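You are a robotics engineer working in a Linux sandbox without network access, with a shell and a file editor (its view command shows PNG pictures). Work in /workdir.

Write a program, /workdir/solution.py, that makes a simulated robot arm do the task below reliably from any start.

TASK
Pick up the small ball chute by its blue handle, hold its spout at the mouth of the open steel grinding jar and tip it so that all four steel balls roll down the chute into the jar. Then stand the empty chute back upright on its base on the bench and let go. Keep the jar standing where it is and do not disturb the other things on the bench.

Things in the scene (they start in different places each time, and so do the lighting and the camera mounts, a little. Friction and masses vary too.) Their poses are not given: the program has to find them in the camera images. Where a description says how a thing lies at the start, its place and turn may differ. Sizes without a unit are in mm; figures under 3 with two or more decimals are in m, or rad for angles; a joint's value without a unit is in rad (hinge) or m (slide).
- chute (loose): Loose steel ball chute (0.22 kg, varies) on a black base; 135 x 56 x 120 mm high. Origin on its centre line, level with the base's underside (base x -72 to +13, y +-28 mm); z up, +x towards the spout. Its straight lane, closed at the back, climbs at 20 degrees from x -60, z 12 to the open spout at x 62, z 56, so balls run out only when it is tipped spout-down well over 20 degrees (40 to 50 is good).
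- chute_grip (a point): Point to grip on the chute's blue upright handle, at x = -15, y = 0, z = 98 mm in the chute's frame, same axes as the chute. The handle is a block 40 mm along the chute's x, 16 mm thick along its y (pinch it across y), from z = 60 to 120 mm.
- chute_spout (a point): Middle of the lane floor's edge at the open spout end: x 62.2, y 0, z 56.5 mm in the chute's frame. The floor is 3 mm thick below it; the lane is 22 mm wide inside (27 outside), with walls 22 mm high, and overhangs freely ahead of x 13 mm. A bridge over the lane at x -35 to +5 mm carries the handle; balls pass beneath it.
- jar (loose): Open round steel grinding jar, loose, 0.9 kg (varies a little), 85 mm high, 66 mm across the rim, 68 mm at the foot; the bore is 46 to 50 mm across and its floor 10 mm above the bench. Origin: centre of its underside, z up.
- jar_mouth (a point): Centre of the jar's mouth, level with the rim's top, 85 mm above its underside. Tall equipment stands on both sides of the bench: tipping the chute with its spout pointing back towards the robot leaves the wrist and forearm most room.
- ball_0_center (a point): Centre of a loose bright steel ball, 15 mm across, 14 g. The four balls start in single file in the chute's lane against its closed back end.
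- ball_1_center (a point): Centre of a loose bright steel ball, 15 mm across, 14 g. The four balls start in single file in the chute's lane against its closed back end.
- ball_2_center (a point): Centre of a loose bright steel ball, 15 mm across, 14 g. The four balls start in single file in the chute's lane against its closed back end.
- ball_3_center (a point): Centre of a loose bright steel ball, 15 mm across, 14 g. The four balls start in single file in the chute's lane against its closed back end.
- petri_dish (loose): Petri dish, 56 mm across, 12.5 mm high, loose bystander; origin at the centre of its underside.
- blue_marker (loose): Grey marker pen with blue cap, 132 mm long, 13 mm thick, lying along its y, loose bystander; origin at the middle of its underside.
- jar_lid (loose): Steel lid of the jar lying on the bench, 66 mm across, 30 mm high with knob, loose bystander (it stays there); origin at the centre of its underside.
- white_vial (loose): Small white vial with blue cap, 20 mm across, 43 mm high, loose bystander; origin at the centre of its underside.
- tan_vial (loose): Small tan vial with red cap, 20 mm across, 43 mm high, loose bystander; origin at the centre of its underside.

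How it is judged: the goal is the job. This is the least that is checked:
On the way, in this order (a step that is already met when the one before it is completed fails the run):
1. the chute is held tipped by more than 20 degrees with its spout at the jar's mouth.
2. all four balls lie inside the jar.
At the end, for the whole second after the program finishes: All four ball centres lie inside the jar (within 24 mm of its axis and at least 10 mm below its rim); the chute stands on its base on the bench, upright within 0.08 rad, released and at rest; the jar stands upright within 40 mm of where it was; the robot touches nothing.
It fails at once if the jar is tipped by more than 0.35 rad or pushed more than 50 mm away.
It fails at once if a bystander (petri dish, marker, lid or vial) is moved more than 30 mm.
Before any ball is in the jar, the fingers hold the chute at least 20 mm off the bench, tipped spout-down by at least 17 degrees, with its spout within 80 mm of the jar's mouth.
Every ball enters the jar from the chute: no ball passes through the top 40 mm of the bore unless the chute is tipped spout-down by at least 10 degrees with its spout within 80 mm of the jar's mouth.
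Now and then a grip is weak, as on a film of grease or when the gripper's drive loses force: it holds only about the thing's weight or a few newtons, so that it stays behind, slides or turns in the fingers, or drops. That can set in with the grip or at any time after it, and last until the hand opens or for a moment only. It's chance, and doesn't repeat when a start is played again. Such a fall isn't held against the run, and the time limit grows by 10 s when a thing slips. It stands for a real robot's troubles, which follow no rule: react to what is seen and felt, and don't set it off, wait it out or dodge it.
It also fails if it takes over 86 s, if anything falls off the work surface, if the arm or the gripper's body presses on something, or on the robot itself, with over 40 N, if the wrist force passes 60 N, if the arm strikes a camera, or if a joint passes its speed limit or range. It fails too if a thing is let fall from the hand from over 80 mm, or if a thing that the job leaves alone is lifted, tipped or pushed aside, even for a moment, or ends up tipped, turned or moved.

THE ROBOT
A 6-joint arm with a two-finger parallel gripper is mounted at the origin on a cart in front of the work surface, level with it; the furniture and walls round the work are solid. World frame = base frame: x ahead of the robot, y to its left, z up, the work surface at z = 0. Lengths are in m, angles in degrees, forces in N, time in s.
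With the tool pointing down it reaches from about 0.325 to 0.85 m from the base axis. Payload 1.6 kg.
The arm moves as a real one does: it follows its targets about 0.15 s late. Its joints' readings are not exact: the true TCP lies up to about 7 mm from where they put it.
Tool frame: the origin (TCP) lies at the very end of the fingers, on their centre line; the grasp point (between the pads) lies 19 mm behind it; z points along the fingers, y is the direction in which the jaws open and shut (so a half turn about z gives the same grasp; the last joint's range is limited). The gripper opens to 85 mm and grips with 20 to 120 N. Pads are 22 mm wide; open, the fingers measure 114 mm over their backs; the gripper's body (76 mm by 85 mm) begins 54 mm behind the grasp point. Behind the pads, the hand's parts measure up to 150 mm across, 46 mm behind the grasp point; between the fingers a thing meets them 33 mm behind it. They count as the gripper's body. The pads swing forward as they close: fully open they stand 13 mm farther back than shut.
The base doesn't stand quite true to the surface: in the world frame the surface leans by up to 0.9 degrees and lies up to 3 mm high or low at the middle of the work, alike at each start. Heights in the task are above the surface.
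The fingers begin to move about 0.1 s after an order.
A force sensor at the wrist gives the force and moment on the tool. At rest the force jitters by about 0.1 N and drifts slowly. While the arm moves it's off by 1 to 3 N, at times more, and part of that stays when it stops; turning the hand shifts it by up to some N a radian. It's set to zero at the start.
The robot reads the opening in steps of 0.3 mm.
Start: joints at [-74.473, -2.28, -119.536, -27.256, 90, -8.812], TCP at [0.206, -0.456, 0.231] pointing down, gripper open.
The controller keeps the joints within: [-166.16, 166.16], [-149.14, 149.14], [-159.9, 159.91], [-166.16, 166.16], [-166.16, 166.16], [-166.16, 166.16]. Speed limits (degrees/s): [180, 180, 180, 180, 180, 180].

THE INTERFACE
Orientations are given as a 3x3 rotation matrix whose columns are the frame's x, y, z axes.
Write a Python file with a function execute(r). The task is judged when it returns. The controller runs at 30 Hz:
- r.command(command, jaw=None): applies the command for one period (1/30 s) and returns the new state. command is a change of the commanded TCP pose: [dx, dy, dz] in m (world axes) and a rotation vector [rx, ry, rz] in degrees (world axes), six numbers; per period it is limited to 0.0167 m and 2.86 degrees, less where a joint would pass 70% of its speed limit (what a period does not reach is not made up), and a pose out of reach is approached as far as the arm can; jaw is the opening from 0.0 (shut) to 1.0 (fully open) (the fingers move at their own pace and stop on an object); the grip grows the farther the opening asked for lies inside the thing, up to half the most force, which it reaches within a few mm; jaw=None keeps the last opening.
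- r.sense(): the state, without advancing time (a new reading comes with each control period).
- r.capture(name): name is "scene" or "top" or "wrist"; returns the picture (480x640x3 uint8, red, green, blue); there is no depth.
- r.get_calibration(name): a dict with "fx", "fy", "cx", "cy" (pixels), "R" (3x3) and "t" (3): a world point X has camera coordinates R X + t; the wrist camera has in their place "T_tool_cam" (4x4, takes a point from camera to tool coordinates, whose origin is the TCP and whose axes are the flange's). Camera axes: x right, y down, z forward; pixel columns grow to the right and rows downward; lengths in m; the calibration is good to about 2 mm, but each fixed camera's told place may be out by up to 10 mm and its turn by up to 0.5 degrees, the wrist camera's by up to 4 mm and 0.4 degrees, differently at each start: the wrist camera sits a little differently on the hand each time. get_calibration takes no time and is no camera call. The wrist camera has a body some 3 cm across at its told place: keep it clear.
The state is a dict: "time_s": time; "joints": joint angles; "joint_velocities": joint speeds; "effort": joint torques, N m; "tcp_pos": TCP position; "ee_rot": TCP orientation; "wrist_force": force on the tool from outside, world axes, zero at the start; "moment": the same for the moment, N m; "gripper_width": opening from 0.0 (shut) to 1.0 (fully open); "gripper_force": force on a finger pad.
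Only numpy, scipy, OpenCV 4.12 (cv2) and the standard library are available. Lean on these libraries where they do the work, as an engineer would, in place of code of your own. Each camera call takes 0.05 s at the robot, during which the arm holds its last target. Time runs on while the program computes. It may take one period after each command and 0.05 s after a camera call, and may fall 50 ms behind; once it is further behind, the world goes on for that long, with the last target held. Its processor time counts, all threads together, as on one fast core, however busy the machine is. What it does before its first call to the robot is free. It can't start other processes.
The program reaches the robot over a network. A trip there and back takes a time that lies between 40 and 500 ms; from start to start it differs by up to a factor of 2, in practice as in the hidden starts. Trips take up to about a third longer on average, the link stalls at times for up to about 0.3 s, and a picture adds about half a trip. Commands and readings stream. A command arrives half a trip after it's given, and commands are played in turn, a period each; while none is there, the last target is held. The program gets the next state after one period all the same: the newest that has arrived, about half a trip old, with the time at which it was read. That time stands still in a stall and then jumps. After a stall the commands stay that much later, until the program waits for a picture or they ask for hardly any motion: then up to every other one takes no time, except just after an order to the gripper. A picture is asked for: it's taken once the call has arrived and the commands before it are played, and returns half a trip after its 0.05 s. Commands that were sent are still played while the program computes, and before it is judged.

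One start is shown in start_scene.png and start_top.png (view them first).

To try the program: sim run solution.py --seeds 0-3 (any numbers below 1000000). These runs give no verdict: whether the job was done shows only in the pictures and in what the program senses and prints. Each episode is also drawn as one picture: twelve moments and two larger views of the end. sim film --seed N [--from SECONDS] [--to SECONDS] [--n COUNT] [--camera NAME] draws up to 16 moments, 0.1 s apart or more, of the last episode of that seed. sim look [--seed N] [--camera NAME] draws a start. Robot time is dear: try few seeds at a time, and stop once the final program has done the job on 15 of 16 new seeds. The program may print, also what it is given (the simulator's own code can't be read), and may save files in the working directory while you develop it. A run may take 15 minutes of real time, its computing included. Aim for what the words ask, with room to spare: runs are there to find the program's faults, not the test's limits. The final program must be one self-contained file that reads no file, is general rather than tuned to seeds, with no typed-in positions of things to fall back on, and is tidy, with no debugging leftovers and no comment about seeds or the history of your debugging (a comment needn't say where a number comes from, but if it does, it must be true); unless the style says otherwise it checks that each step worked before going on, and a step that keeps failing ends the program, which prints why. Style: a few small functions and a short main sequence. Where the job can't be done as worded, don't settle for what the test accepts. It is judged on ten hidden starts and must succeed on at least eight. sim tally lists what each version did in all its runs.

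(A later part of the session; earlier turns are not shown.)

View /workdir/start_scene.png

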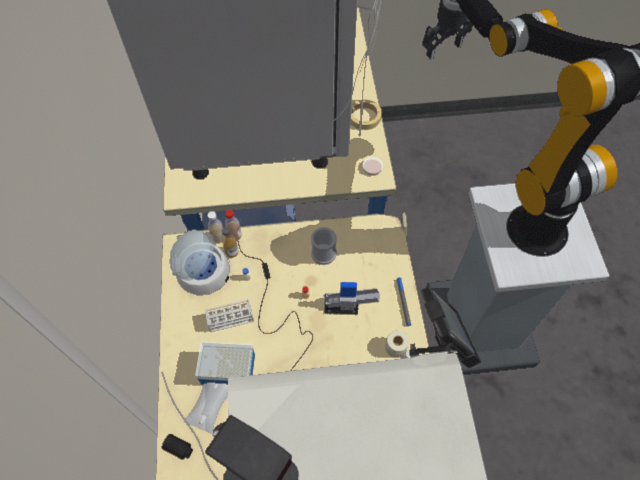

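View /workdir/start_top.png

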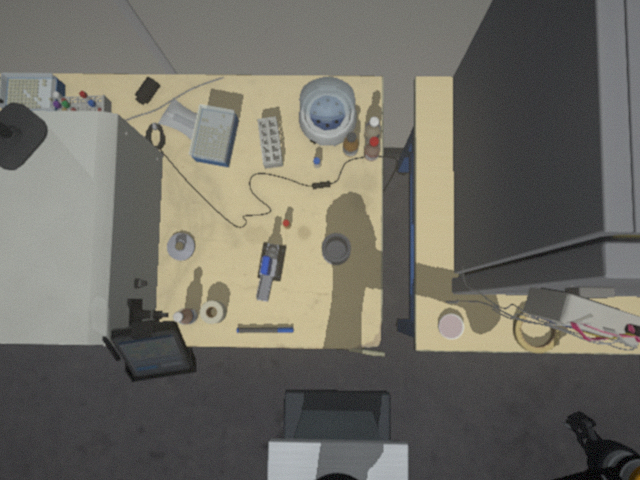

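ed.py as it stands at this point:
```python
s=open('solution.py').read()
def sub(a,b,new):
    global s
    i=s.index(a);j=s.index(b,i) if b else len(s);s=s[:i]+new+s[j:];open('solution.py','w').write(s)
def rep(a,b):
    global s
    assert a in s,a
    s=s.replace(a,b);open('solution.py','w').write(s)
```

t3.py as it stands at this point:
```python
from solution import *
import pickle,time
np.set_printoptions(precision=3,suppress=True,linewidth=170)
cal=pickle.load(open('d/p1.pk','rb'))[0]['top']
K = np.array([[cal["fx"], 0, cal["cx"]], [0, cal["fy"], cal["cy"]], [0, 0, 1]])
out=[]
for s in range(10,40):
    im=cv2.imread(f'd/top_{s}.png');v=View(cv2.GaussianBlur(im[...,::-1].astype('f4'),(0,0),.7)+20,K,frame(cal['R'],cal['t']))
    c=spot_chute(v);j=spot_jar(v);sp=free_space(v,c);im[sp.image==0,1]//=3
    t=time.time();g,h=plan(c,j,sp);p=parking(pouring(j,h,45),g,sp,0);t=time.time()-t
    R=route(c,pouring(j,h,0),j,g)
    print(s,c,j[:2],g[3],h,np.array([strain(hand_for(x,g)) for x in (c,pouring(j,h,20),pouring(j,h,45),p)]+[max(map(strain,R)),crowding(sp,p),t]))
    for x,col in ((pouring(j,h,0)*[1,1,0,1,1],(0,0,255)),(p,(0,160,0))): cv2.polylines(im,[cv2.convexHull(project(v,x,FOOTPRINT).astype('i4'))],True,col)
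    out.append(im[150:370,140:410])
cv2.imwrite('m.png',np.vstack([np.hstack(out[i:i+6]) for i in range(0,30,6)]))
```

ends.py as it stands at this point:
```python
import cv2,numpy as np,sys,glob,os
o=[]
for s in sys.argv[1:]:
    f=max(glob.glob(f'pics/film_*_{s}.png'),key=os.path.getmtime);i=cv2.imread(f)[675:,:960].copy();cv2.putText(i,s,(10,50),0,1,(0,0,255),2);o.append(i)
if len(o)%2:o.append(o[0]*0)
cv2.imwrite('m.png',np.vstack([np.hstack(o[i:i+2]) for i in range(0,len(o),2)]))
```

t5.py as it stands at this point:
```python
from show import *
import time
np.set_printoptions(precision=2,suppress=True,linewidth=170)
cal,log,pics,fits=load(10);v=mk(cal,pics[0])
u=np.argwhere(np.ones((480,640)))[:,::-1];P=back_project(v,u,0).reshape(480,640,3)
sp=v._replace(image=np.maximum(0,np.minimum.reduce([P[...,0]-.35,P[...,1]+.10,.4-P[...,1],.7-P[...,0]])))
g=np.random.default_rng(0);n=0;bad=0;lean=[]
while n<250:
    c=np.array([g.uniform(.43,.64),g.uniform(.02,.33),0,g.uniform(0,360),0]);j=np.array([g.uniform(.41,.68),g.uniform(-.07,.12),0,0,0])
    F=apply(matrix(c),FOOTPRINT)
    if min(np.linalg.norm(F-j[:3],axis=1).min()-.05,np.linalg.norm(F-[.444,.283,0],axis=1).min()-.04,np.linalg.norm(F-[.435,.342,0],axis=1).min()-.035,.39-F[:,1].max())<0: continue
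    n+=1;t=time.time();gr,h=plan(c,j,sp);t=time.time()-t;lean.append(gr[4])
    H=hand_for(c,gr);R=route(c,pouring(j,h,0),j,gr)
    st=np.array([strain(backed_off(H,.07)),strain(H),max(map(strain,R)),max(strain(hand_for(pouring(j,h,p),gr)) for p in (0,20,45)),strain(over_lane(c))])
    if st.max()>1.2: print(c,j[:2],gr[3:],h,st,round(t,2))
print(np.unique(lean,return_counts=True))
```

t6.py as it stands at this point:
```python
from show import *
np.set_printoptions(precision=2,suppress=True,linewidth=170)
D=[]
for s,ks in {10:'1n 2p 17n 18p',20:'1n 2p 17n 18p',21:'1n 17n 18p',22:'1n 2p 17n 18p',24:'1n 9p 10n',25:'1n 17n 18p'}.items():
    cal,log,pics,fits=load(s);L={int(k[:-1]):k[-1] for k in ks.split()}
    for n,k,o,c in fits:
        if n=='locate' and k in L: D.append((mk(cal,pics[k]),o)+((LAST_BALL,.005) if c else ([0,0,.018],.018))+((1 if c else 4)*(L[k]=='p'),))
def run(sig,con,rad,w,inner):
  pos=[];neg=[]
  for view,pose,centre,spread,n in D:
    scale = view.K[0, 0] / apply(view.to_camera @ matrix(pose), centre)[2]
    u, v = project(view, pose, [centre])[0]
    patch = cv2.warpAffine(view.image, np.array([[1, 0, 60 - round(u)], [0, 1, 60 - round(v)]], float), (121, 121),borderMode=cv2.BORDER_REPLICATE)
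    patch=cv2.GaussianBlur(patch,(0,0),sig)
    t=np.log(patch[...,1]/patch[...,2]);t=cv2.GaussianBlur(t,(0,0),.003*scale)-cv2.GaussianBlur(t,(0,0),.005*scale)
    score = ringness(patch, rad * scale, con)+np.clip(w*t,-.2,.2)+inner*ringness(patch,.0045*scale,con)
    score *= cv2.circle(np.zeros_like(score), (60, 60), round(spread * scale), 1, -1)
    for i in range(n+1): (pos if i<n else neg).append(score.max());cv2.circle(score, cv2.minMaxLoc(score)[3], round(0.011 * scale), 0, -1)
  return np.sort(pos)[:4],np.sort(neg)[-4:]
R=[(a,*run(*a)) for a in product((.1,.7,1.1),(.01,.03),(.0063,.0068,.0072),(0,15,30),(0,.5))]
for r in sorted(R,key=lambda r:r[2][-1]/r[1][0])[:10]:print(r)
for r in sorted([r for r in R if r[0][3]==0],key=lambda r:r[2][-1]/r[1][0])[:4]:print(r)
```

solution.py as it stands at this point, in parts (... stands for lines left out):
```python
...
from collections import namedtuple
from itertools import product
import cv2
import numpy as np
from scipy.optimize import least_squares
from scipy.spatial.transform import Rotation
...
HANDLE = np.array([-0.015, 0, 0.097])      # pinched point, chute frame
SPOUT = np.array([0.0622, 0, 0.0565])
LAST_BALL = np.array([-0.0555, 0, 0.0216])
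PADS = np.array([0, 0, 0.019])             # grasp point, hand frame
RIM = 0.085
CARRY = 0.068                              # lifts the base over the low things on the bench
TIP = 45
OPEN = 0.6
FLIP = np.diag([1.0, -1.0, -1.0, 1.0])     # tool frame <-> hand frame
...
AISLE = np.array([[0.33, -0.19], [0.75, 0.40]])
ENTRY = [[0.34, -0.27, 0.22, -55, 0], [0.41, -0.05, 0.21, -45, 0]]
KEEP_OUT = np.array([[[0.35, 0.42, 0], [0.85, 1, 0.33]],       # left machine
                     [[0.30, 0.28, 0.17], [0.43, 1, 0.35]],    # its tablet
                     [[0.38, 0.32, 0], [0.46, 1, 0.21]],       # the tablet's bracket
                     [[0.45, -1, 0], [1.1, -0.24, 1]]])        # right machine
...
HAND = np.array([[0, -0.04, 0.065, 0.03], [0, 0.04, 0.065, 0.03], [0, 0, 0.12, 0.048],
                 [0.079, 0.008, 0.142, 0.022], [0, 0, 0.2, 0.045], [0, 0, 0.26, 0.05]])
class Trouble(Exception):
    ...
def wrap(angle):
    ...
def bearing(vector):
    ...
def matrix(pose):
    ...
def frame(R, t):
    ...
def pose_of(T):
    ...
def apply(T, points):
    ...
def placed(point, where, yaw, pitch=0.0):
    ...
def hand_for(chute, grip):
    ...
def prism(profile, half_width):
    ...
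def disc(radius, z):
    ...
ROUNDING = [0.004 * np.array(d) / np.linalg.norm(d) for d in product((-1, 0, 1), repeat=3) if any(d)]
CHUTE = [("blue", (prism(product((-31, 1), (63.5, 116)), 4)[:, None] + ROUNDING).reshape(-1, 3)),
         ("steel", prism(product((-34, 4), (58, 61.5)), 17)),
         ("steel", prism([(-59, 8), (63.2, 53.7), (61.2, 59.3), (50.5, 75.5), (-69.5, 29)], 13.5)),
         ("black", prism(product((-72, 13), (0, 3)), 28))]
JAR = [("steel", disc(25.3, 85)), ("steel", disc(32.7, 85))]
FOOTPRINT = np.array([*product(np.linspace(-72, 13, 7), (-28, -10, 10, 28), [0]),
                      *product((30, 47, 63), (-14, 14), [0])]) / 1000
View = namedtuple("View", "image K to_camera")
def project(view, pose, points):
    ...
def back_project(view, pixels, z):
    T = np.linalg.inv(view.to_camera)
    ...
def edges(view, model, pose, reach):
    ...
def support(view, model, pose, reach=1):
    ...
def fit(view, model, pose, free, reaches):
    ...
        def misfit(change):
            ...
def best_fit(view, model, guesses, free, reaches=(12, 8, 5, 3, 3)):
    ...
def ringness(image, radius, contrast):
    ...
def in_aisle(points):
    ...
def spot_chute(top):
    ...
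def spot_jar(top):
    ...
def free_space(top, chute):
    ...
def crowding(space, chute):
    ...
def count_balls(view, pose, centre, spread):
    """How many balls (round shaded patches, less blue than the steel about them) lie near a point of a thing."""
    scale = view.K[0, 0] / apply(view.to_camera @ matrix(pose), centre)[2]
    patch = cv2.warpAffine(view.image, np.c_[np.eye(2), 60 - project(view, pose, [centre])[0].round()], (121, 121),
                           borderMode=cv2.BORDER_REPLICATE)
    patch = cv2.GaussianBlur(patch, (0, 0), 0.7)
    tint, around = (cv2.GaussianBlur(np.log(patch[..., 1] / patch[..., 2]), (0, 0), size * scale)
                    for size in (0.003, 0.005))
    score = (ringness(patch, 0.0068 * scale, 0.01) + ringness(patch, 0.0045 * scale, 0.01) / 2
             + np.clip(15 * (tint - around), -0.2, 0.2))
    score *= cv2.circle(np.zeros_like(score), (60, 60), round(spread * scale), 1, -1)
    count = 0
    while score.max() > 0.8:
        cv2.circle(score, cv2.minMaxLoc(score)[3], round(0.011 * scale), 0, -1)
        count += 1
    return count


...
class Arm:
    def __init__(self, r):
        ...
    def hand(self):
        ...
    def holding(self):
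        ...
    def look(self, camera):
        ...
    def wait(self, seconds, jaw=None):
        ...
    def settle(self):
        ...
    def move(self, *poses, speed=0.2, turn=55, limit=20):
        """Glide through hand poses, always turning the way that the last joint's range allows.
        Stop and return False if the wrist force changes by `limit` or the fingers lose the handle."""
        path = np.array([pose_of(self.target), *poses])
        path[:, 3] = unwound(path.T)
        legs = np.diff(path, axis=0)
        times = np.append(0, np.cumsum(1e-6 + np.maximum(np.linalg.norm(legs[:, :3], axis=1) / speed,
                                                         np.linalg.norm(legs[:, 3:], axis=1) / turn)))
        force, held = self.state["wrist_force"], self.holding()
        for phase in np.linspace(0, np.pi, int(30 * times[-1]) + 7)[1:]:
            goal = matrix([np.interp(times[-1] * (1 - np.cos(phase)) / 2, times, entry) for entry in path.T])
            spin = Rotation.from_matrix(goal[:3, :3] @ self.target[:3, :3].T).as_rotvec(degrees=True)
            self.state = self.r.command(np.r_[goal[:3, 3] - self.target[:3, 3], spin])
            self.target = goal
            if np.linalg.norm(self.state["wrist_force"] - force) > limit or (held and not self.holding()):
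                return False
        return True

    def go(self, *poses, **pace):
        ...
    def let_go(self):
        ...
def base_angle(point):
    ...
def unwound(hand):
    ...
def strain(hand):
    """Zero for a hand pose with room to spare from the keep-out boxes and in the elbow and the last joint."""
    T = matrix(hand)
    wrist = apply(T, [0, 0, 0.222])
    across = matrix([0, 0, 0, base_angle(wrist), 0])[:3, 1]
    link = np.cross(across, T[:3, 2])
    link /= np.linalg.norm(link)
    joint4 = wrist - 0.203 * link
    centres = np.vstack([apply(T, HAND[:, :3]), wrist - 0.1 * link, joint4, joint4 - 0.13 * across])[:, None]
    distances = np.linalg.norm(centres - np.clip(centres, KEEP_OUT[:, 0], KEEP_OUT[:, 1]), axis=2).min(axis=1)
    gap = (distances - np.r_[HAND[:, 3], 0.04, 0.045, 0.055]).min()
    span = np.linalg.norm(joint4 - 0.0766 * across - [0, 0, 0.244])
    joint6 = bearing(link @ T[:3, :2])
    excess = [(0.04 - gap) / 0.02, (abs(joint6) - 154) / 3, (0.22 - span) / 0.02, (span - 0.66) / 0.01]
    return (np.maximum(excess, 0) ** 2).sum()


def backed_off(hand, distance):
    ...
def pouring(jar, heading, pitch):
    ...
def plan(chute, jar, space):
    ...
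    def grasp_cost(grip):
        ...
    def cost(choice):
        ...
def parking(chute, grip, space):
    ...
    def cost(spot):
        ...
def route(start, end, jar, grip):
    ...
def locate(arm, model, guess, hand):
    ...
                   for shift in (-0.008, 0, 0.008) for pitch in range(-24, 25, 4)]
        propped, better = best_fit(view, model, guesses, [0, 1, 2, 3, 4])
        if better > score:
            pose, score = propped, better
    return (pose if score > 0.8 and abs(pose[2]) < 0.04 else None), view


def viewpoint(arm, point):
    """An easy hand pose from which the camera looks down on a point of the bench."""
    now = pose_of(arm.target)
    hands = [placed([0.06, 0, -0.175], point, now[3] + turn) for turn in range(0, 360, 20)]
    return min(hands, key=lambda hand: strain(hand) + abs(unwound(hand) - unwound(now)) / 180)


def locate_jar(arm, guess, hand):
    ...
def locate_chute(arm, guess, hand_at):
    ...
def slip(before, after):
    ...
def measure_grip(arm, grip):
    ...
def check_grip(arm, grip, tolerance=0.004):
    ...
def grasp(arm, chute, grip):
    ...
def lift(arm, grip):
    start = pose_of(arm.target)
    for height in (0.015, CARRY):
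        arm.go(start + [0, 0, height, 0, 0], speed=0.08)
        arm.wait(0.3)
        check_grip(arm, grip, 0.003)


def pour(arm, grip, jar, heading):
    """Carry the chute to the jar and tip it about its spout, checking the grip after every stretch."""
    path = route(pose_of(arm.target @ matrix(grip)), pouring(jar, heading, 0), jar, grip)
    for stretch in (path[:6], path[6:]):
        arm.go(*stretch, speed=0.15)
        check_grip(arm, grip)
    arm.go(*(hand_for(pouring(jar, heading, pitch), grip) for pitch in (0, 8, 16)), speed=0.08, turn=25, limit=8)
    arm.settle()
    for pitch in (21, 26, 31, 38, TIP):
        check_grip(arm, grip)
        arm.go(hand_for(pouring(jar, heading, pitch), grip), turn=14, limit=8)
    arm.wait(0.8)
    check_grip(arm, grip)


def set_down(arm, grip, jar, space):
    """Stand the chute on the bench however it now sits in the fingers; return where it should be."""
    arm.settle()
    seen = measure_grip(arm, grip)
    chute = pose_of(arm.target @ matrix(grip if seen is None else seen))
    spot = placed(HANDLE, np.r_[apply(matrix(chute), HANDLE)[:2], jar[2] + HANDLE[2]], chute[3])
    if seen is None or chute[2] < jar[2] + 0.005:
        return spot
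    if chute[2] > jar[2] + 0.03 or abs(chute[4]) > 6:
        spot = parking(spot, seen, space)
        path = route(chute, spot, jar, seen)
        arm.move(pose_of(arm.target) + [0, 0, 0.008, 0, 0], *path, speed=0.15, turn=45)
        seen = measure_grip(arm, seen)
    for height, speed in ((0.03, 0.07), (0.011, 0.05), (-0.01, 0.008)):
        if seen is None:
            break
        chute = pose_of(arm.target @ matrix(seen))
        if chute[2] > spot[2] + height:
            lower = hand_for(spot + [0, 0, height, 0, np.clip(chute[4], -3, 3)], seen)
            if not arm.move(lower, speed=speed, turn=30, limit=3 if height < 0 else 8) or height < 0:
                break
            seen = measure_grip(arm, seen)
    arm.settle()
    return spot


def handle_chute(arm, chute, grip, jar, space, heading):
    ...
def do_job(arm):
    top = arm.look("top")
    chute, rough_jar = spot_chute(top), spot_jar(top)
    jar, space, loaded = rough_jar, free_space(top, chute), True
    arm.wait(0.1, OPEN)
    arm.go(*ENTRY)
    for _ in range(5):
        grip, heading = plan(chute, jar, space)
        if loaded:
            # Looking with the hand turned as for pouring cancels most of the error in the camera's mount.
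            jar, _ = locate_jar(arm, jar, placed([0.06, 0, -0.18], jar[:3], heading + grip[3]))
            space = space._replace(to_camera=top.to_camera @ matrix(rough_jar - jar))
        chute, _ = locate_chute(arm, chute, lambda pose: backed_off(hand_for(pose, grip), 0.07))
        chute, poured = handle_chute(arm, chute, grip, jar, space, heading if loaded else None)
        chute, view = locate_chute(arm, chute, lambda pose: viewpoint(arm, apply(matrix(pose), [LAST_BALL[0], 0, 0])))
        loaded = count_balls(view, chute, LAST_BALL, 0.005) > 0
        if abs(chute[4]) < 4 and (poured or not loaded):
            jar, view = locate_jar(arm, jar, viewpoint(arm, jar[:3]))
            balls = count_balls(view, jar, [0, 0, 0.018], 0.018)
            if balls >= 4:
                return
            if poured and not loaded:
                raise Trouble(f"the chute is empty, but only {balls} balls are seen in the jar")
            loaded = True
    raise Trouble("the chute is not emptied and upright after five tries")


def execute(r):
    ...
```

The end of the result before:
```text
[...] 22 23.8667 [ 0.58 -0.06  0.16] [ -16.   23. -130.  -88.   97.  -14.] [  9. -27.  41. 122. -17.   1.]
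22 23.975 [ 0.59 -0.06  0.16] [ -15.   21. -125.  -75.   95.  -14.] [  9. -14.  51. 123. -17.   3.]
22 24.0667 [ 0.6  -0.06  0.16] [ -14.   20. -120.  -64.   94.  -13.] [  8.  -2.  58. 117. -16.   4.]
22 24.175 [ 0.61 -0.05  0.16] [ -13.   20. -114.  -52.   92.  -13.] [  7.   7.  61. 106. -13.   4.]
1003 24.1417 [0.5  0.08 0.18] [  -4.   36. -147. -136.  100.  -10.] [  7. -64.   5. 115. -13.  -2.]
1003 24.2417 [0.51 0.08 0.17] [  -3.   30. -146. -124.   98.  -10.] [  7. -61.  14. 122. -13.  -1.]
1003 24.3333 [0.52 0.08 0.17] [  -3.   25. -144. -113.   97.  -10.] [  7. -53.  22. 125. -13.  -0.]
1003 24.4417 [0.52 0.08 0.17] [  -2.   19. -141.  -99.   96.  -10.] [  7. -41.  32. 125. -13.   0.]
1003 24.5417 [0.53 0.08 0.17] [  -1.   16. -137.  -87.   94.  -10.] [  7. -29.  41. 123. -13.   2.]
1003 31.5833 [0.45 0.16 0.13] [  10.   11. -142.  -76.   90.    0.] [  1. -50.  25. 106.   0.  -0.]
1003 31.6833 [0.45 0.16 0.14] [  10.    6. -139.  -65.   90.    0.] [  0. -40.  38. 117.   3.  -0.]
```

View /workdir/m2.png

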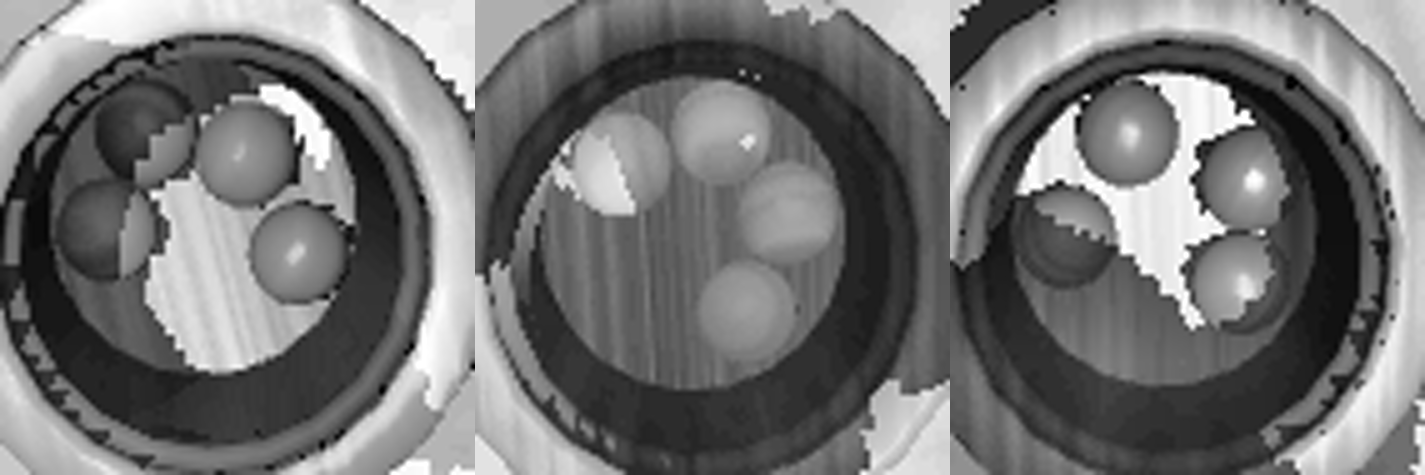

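```bash
cd /workdir; python3 - <<'E'
from ed import *
rep('''        legs = np.diff(path, axis=0)
''','''        legs = np.diff(path, axis=0) * [1, 1, 1.5, 1, 1.8]    # rising and pitching work the fourth joint hardest
''')
rep('turn=25, limit=8','turn=40, limit=8');rep('turn=14, limit=8','turn=25, limit=8')
rep('''speed=0.15, turn=45)
''','''speed=0.15, turn=45)
        arm.settle()
''')
rep('arm.go(start + [0, 0, height, 0, 0], speed=0.08)','arm.go(start + [0, 0, height, 0, 0], speed=0.11)')
rep('((0.03, 0.07), (0.011, 0.05), (-0.01, 0.008))','((0.03, 0.1), (0.011, 0.07), (-0.01, 0.009))')
rep('''(0.22 - span) / 0.02, (span - 0.66) / 0.01]''','''(0.22 - span) / 0.02, (span - 0.66) / 0.01,
              (0.21 - np.hypot(*joint4[:2])) / 0.015]''')
rep('from the keep-out boxes and in the elbow and the last joint','from the keep-out boxes and the base, and in the joints')
E
python3 t3.py 2>&1 | tail -1; sed -i 's/,strain(over_lane(c))//' t5.py; python3 t5.py
sed -i "s/25:'1n 17n 18p'}/25:'1n 17n 18p',1003:'1n 2p 18n 19p',1004:'1n 2p 18n 19p',26:'1n 15p 16n 33n 34p',16:'1n 2p 7p 8n 11p 12n 29n 30p',12:'1n 13p 14n 31n 32p',28:'1n 18n 19p',31:'1n 17n 18p',34:'1n 18n 19p'}/; s/(0,15,30),(0,.5)/(0,8,15),(0,.25,.5)/" t6.py; echo "print(run(.7,.01,.0068,15,.5))" >> t6.py; python3 t6.py
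```

```text
TypeError: parking() takes 3 positional arguments but 4 were given
[  0.52   0.27   0.   225.54   0.  ] [0.67 0.  ] [180.  12.] 320 [1.28 4.77 2.84 0.  ] 0.13
[ 0.58  0.31  0.   45.65  0.  ] [ 0.64 -0.06] [ 0. 24.] 350 [0.87 0.53 1.21 0.16] 0.14
((0.1, 0.03, 0.0072, 15, 0.25), array([0.49, 0.49, 0.52, 0.63]), array([0.46, 0.49, 0.55, 0.6 ]))
((0.1, 0.03, 0.0072, 8, 0), array([0.46, 0.51, 0.52, 0.52]), array([0.45, 0.46, 0.54, 0.57]))
((0.1, 0.03, 0.0072, 15, 0.5), array([0.52, 0.53, 0.55, 0.74]), array([0.5 , 0.52, 0.56, 0.64]))
((0.1, 0.03, 0.0072, 8, 0.25), array([0.49, 0.58, 0.6 , 0.61]), array([0.45, 0.47, 0.55, 0.6 ]))
((0.1, 0.03, 0.0072, 8, 0.5), array([0.51, 0.61, 0.64, 0.7 ]), array([0.51, 0.51, 0.56, 0.64]))
((0.1, 0.03, 0.0072, 0, 0.25), array([0.48, 0.51, 0.51, 0.54]), array([0.45, 0.45, 0.54, 0.61]))
((0.1, 0.01, 0.0072, 8, 0), array([0.47, 0.51, 0.51, 0.52]), array([0.46, 0.47, 0.54, 0.59]))
((0.1, 0.03, 0.0072, 0, 0.5), array([0.51, 0.59, 0.6 , 0.63]), array([0.51, 0.51, 0.55, 0.64]))
((0.7, 0.03, 0.0072, 8, 0), array([0.48, 0.5 , 0.52, 0.59]), array([0.48, 0.5 , 0.55, 0.62]))
((0.1, 0.01, 0.0072, 15, 0.25), array([0.49, 0.5 , 0.52, 0.63]), array([0.47, 0.48, 0.55, 0.64]))
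((0.1, 0.03, 0.0072, 0, 0.25), array([0.48, 0.51, 0.51, 0.54]), array([0.45, 0.45, 0.54, 0.61]))
((0.1, 0.03, 0.0072, 0, 0.5), array([0.51, 0.59, 0.6 , 0.63]), array([0.51, 0.51, 0.55, 0.64]))
((0.7, 0.03, 0.0072, 0, 0), array([0.47, 0.51, 0.54, 0.57]), array([0.47, 0.48, 0.55, 0.62]))
((0.1, 0.01, 0.0072, 0, 0.25), array([0.49, 0.51, 0.51, 0.54]), array([0.45, 0.45, 0.54, 0.65]))
(array([0.47, 0.69, 0.74, 0.81]), array([0.65, 0.66, 0.66, 0.78]))
Traceback (most recent call last):
  File "/workdir/t5.py", line 12, in <module>
    n+=1;t=time.time();gr,h=plan(c,j,sp);t=time.time()-t;lean.append(gr[4])
                            ~~~~^^^^^^^^
  File "/workdir/solution.py", line 379, in plan
    raise Trouble("the arm has no room to pick up and tip the chute")
solution.Trouble: the arm has no room to pick up and tip the chute
```

```bash
cd /workdir; sed -n '1,/^def run/p' t6.py | head -n -1 > t7.py; cat >> t7.py <<'E'
def prep(view,pose,centre):
    scale = view.K[0, 0] / apply(view.to_camera @ matrix(pose), centre)[2]
    return scale,cv2.warpAffine(view.image, np.c_[np.eye(2), 60 - project(view, pose, [centre])[0].round()], (121, 121),borderMode=cv2.BORDER_REPLICATE)
def ring2(image,radius,con,width,pw):
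    gx, gy = (cv2.Sobel(cv2.log(image), -1, *order, ksize=1) for order in ((1, 0), (0, 1)))
    sc=np.maximum((gx*gx+gy*gy).sum(2),con**2);A=(gx*gx-gy*gy).sum(2)/sc;B=(2*gx*gy).sum(2)/sc
    S=[]
    for a in np.linspace(0,2*np.pi,32,endpoint=False):
        m=np.maximum(A*np.cos(2*a)+B*np.sin(2*a),0).astype('f4')**pw
        S.append(np.mean([cv2.warpAffine(m,np.array([[1,0,-r*np.cos(a)],[0,1,-r*np.sin(a)]]),(121,121)) for r in np.linspace(radius*(1-width),radius,4)],0))
    return np.mean(S,0)
def run(sig,con,rad,width,pw,w,pr=0):
  pos=[];neg=[];out=[]
  for view,pose,centre,spread,n in D:
    scale,p0=prep(view,pose,centre);patch=cv2.GaussianBlur(p0,(0,0),sig)
    t=np.log(patch[...,1]/patch[...,2]);t=cv2.GaussianBlur(t,(0,0),.003*scale)-cv2.GaussianBlur(t,(0,0),.005*scale)
    score=ring2(patch,rad*scale,con,width,pw)+w*np.clip(100*t,0,1)
    score *= cv2.circle(np.zeros_like(score), (60, 60), round(spread * scale), 1, -1)
    for i in range(n+1):
        (pos if i<n else neg).append(score.max());l=cv2.minMaxLoc(score)[3]
        if pr: out.append((i<n,score.max(),cv2.circle(cv2.resize(np.clip((p0[...,::-1]-20)*1.6,0,255).astype('u1'),None,fx=3,fy=3),(l[0]*3,l[1]*3),3,(0,0,255))[50:310,50:310]))
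        cv2.circle(score, l, round(0.011 * scale), 0, -1)
  if pr:
    out.sort(key=lambda o:o[1]);cv2.imwrite('m.png',np.vstack([np.hstack([o[2] for o in out if o[0]][:5]),np.hstack([o[2] for o in out if not o[0]][-5:])]))
  return np.sort(pos)[:4],np.sort(neg)[-4:]
R=[(a,*run(*a)) for a in product((.1,.7),(.01,),(.0072,.0078),(.15,.4),(1,3),(0,.1))]
R.sort(key=lambda r:r[2][-1]/r[1][0])
for r in R[:10]:print(r)
run(*R[0][0],1)
E
python3 t7.py; sed -i 's/^    n+=1;t=time.time();gr,h=plan(c,j,sp);/    n+=1;t=time.time()\n    try: gr,h=plan(c,j,sp)\n    except Trouble: print("NO",c,j);continue\n    /' t5.py; python3 t5.py
```

View /workdir/m.png

```text
((0.1, 0.01, 0.0078, 0.4, 3, 0.1), array([0.33, 0.38, 0.38, 0.41], dtype=float32), array([0.34, 0.35, 0.35, 0.35], dtype=float32))
((0.1, 0.01, 0.0072, 0.15, 3, 0.1), array([0.4 , 0.41, 0.44, 0.46], dtype=float32), array([0.4 , 0.42, 0.43, 0.44], dtype=float32))
((0.1, 0.01, 0.0078, 0.15, 3, 0.1), array([0.42, 0.42, 0.43, 0.44], dtype=float32), array([0.41, 0.42, 0.45, 0.46], dtype=float32))
((0.1, 0.01, 0.0078, 0.15, 1, 0.1), array([0.58, 0.6 , 0.62, 0.63], dtype=float32), array([0.57, 0.58, 0.63, 0.63], dtype=float32))
((0.1, 0.01, 0.0072, 0.4, 3, 0.1), array([0.32, 0.37, 0.37, 0.4 ], dtype=float32), array([0.34, 0.34, 0.34, 0.36], dtype=float32))
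((0.7, 0.01, 0.0078, 0.15, 3, 0.1), array([0.47, 0.48, 0.51, 0.51], dtype=float32), array([0.43, 0.44, 0.46, 0.53], dtype=float32))
((0.7, 0.01, 0.0078, 0.15, 1, 0.1), array([0.6 , 0.67, 0.67, 0.68], dtype=float32), array([0.58, 0.6 , 0.66, 0.68], dtype=float32))
((0.1, 0.01, 0.0072, 0.15, 1, 0.1), array([0.52, 0.59, 0.62, 0.66], dtype=float32), array([0.56, 0.59, 0.6 , 0.6 ], dtype=float32))
((0.1, 0.01, 0.0078, 0.4, 1, 0.1), array([0.45, 0.56, 0.56, 0.57], dtype=float32), array([0.49, 0.49, 0.51, 0.52], dtype=float32))
((0.1, 0.01, 0.0078, 0.4, 1, 0), array([0.44, 0.46, 0.5 , 0.52], dtype=float32), array([0.48, 0.49, 0.51, 0.52], dtype=float32))
[  0.52   0.27   0.   225.54   0.  ] [0.67 0.  ] [180.  12.] 320 [1.28 4.77 2.84 0.  ] 0.13
[ 0.58  0.31  0.   45.65  0.  ] [ 0.64 -0.06] [ 0. 24.] 350 [0.87 0.53 1.21 0.16] 0.13
NO [ 0.56  0.32  0.   26.02  0.  ] [0.54 0.07 0.   0.   0.  ]
[  0.58   0.3    0.   339.25   0.  ] [ 0.63 -0.05] [0. 0.] 0 [2.87 3.6  3.5  0.08] 0.14
[  0.54   0.29   0.   236.72   0.  ] [ 0.57 -0.06] [  0. -24.] 210 [1.33 1.   1.   0.  ] 0.13
[ 0.6   0.32  0.   12.88  0.  ] [ 0.63 -0.01] [  0. -24.] 50 [0.59 1.42 1.66 0.  ] 0.14
[  0.61   0.29   0.   341.02   0.  ] [0.59 0.  ] [  0. -12.] 350 [0.01 1.3  0.11 0.  ] 0.14
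[ 0.57  0.32  0.   23.1   0.  ] [ 0.62 -0.03] [0. 0.] 0 [4.47 5.77 4.69 0.  ] 0.14
[  0.56   0.3    0.   191.64   0.  ] [0.54 0.07] [180.   0.] 260 [2.01 2.57 2.11 0.  ] 0.13
(array([-24., -12.,   0.,  12.,  24.]), array([ 11,  21, 167,  36,  14]))
```

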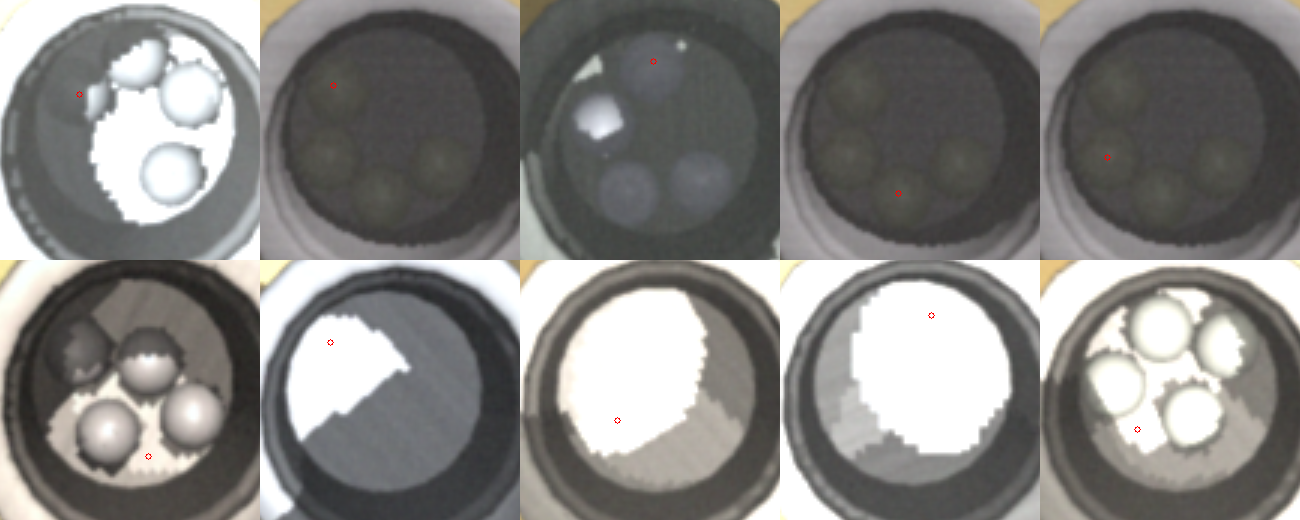

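```bash
cd /workdir; sed -i '/^R=\[/,$d' t6.py; cat >> t6.py <<'E'
A=D
for name,D in (('lane',[d for d in A if d[3]<.01]),('jar',[d for d in A if d[3]>.01])):
  for a in ((.7,.01,.0072,0,.5),(.7,.03,.0072,0,.5),(.7,.01,.0072,0,.25),(1.1,.02,.0072,0,.5)): print(name,a,run(*a))
E
python3 t6.py
```

```text
lane (0.7, 0.01, 0.0072, 0, 0.5) (array([0.83, 0.96, 1.02, 1.07]), array([0.51, 0.53, 0.57, 0.65]))
lane (0.7, 0.03, 0.0072, 0, 0.5) (array([0.84, 0.95, 1.02, 1.07]), array([0.47, 0.53, 0.57, 0.61]))
lane (0.7, 0.01, 0.0072, 0, 0.25) (array([0.78, 0.81, 0.83, 0.85]), array([0.44, 0.49, 0.49, 0.62]))
lane (1.1, 0.02, 0.0072, 0, 0.5) (array([0.97, 1.04, 1.05, 1.05]), array([0.63, 0.63, 0.65, 0.69]))
jar (0.7, 0.01, 0.0072, 0, 0.5) (array([0.52, 0.79, 0.81, 0.82]), array([0.57, 0.58, 0.6 , 0.81]))
jar (0.7, 0.03, 0.0072, 0, 0.5) (array([0.5 , 0.79, 0.8 , 0.81]), array([0.56, 0.56, 0.59, 0.72]))
jar (0.7, 0.01, 0.0072, 0, 0.25) (array([0.5 , 0.64, 0.67, 0.71]), array([0.51, 0.51, 0.53, 0.73]))
jar (1.1, 0.02, 0.0072, 0, 0.5) (array([0.51, 0.78, 0.89, 0.92]), array([0.68, 0.72, 0.75, 0.83]))
```

```bash
cd /workdir; python3 - <<'E'
from ed import *
rep('"""How many balls (round shaded patches, less blue than the steel about them) lie near a point of a thing."""','"""How many balls can be made out, by their outline and shading, within `spread` of a point of a thing."""')
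sub('    tint, around =','    score *= cv2.circle','''    score = ringness(patch, 0.0072 * scale, 0.03) + ringness(patch, 0.0045 * scale, 0.03) / 2
''')
rep('while score.max() > 0.8:','while score.max() > 0.73:')
rep('''def viewpoint(arm, point):''','''def viewpoint(arm, point, turn=0):''')
rep('''looks down on a point of the bench."""''','''looks down on a point of the bench, turned by about `turn`."""''')
rep('now[3] + turn) for turn in range(0, 360, 20)]','now[3] + step) for step in range(0, 360, 20)]')
rep('- unwound(now)) / 180','- unwound(now) - turn) / 180')
rep('def slip(','''def balls_in_jar(arm, jar):
    """Count the balls in the jar; a shadow can hide one, so look from other sides before settling for fewer."""
    most = 0
    for turn in (0, -40, 80):
        jar, view = locate_jar(arm, jar, viewpoint(arm, jar[:3], turn))
        most = max(most, count_balls(view, jar, [0, 0, 0.018], 0.018))
        if most >= 4 or arm.state["time_s"] > 70:
            break
    return most


def slip(''')
sub('            jar, view = locate_jar(arm, jar, viewpoint(arm, jar[:3]))','            loaded = True','''            balls = balls_in_jar(arm, jar)
            if balls >= 4:
                return
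            if poured and (not loaded or arm.state["time_s"] > 55):
                raise Trouble(f"the pour is over, but only {balls} balls can be made out in the jar")
''')
E
python3 -m pyflakes solution.py 2>/dev/null; awk 'length>120' solution.py; sim run solution.py --seeds 2000-2007; python3 ends.py $(seq 2000 2007)
```

View /workdir/m.png

```text
seed 2000: ran (39.35 s, 0.84 s of it while the program computed)
  peaks (forces smoothed over 0.04 s; joint_speed as a share of its limit): {'wrist_N': 12.22, 'joint_speed': 0.4}
  printed:
    Done: four balls are seen in the jar and the chute stands on its base.
seed 2001: ran (61.0 s, 1.68 s of it while the program computed)
  peaks (forces smoothed over 0.04 s; joint_speed as a share of its limit): {'wrist_N': 14.23, 'joint_speed': 0.41}
  printed:
    Putting the chute down at 16 s: the chute slipped in the fingers.
    Done: four balls are seen in the jar and the chute stands on its base.
seed 2002: ran (38.71 s, 0.84 s of it while the program computed)
  peaks (forces smoothed over 0.04 s; joint_speed as a share of its limit): {'wrist_N': 12.16, 'joint_speed': 0.51}
  printed:
    Done: four balls are seen in the jar and the chute stands on its base.
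seed 2003: ran (36.99 s, 0.83 s of it while the program computed)
  peaks (forces smoothed over 0.04 s; joint_speed as a share of its limit): {'wrist_N': 11.67, 'joint_speed': 0.48}
  printed:
    Done: four balls are seen in the jar and the chute stands on its base.
seed 2004: ran (37.33 s, 0.92 s of it while the program computed)
  peaks (forces smoothed over 0.04 s; joint_speed as a share of its limit): {'wrist_N': 10.86, 'joint_speed': 0.55}
  printed:
    Done: four balls are seen in the jar and the chute stands on its base.
seed 2005: ran (93.59 s, 2.59 s of it while the program computed)
  peaks (forces smoothed over 0.04 s; joint_speed as a share of its limit): {'wrist_N': 19.51, 'joint_speed': 0.49}
  printed:
    Putting the chute down at 15 s: the chute slipped in the fingers.
    Putting the chute down at 44 s: the chute slipped in the fingers.
    Done: four balls are seen in the jar and the chute stands on its base.
seed 2006: ran (41.27 s, 0.85 s of it while the program computed)
  peaks (forces smoothed over 0.04 s; joint_speed as a share of its limit): {'wrist_N': 16.95, 'joint_speed': 0.39}
  printed:
    Done: four balls are seen in the jar and the chute stands on its base.
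seed 2007: ran (39.63 s, 0.82 s of it while the program computed)
  peaks (forces smoothed over 0.04 s; joint_speed as a share of its limit): {'wrist_N': 11.07, 'joint_speed': 0.5}
  printed:
    Done: four balls are seen in the jar and the chute stands on its base.
seed 2000 drawn, picture: /workdir/pics/film_32_2000.png
seed 2001 drawn, picture: /workdir/pics/film_32_2001.png
seed 2002 drawn, picture: /workdir/pics/film_32_2002.png
seed 2003 drawn, picture: /workdir/pics/film_32_2003.png
seed 2004 drawn, picture: /workdir/pics/film_32_2004.png
seed 2005 drawn, picture: /workdir/pics/film_32_2005.png
seed 2006 drawn, picture: /workdir/pics/film_32_2006.png
seed 2007 drawn, picture: /workdir/pics/film_32_2007.png
8 run
```

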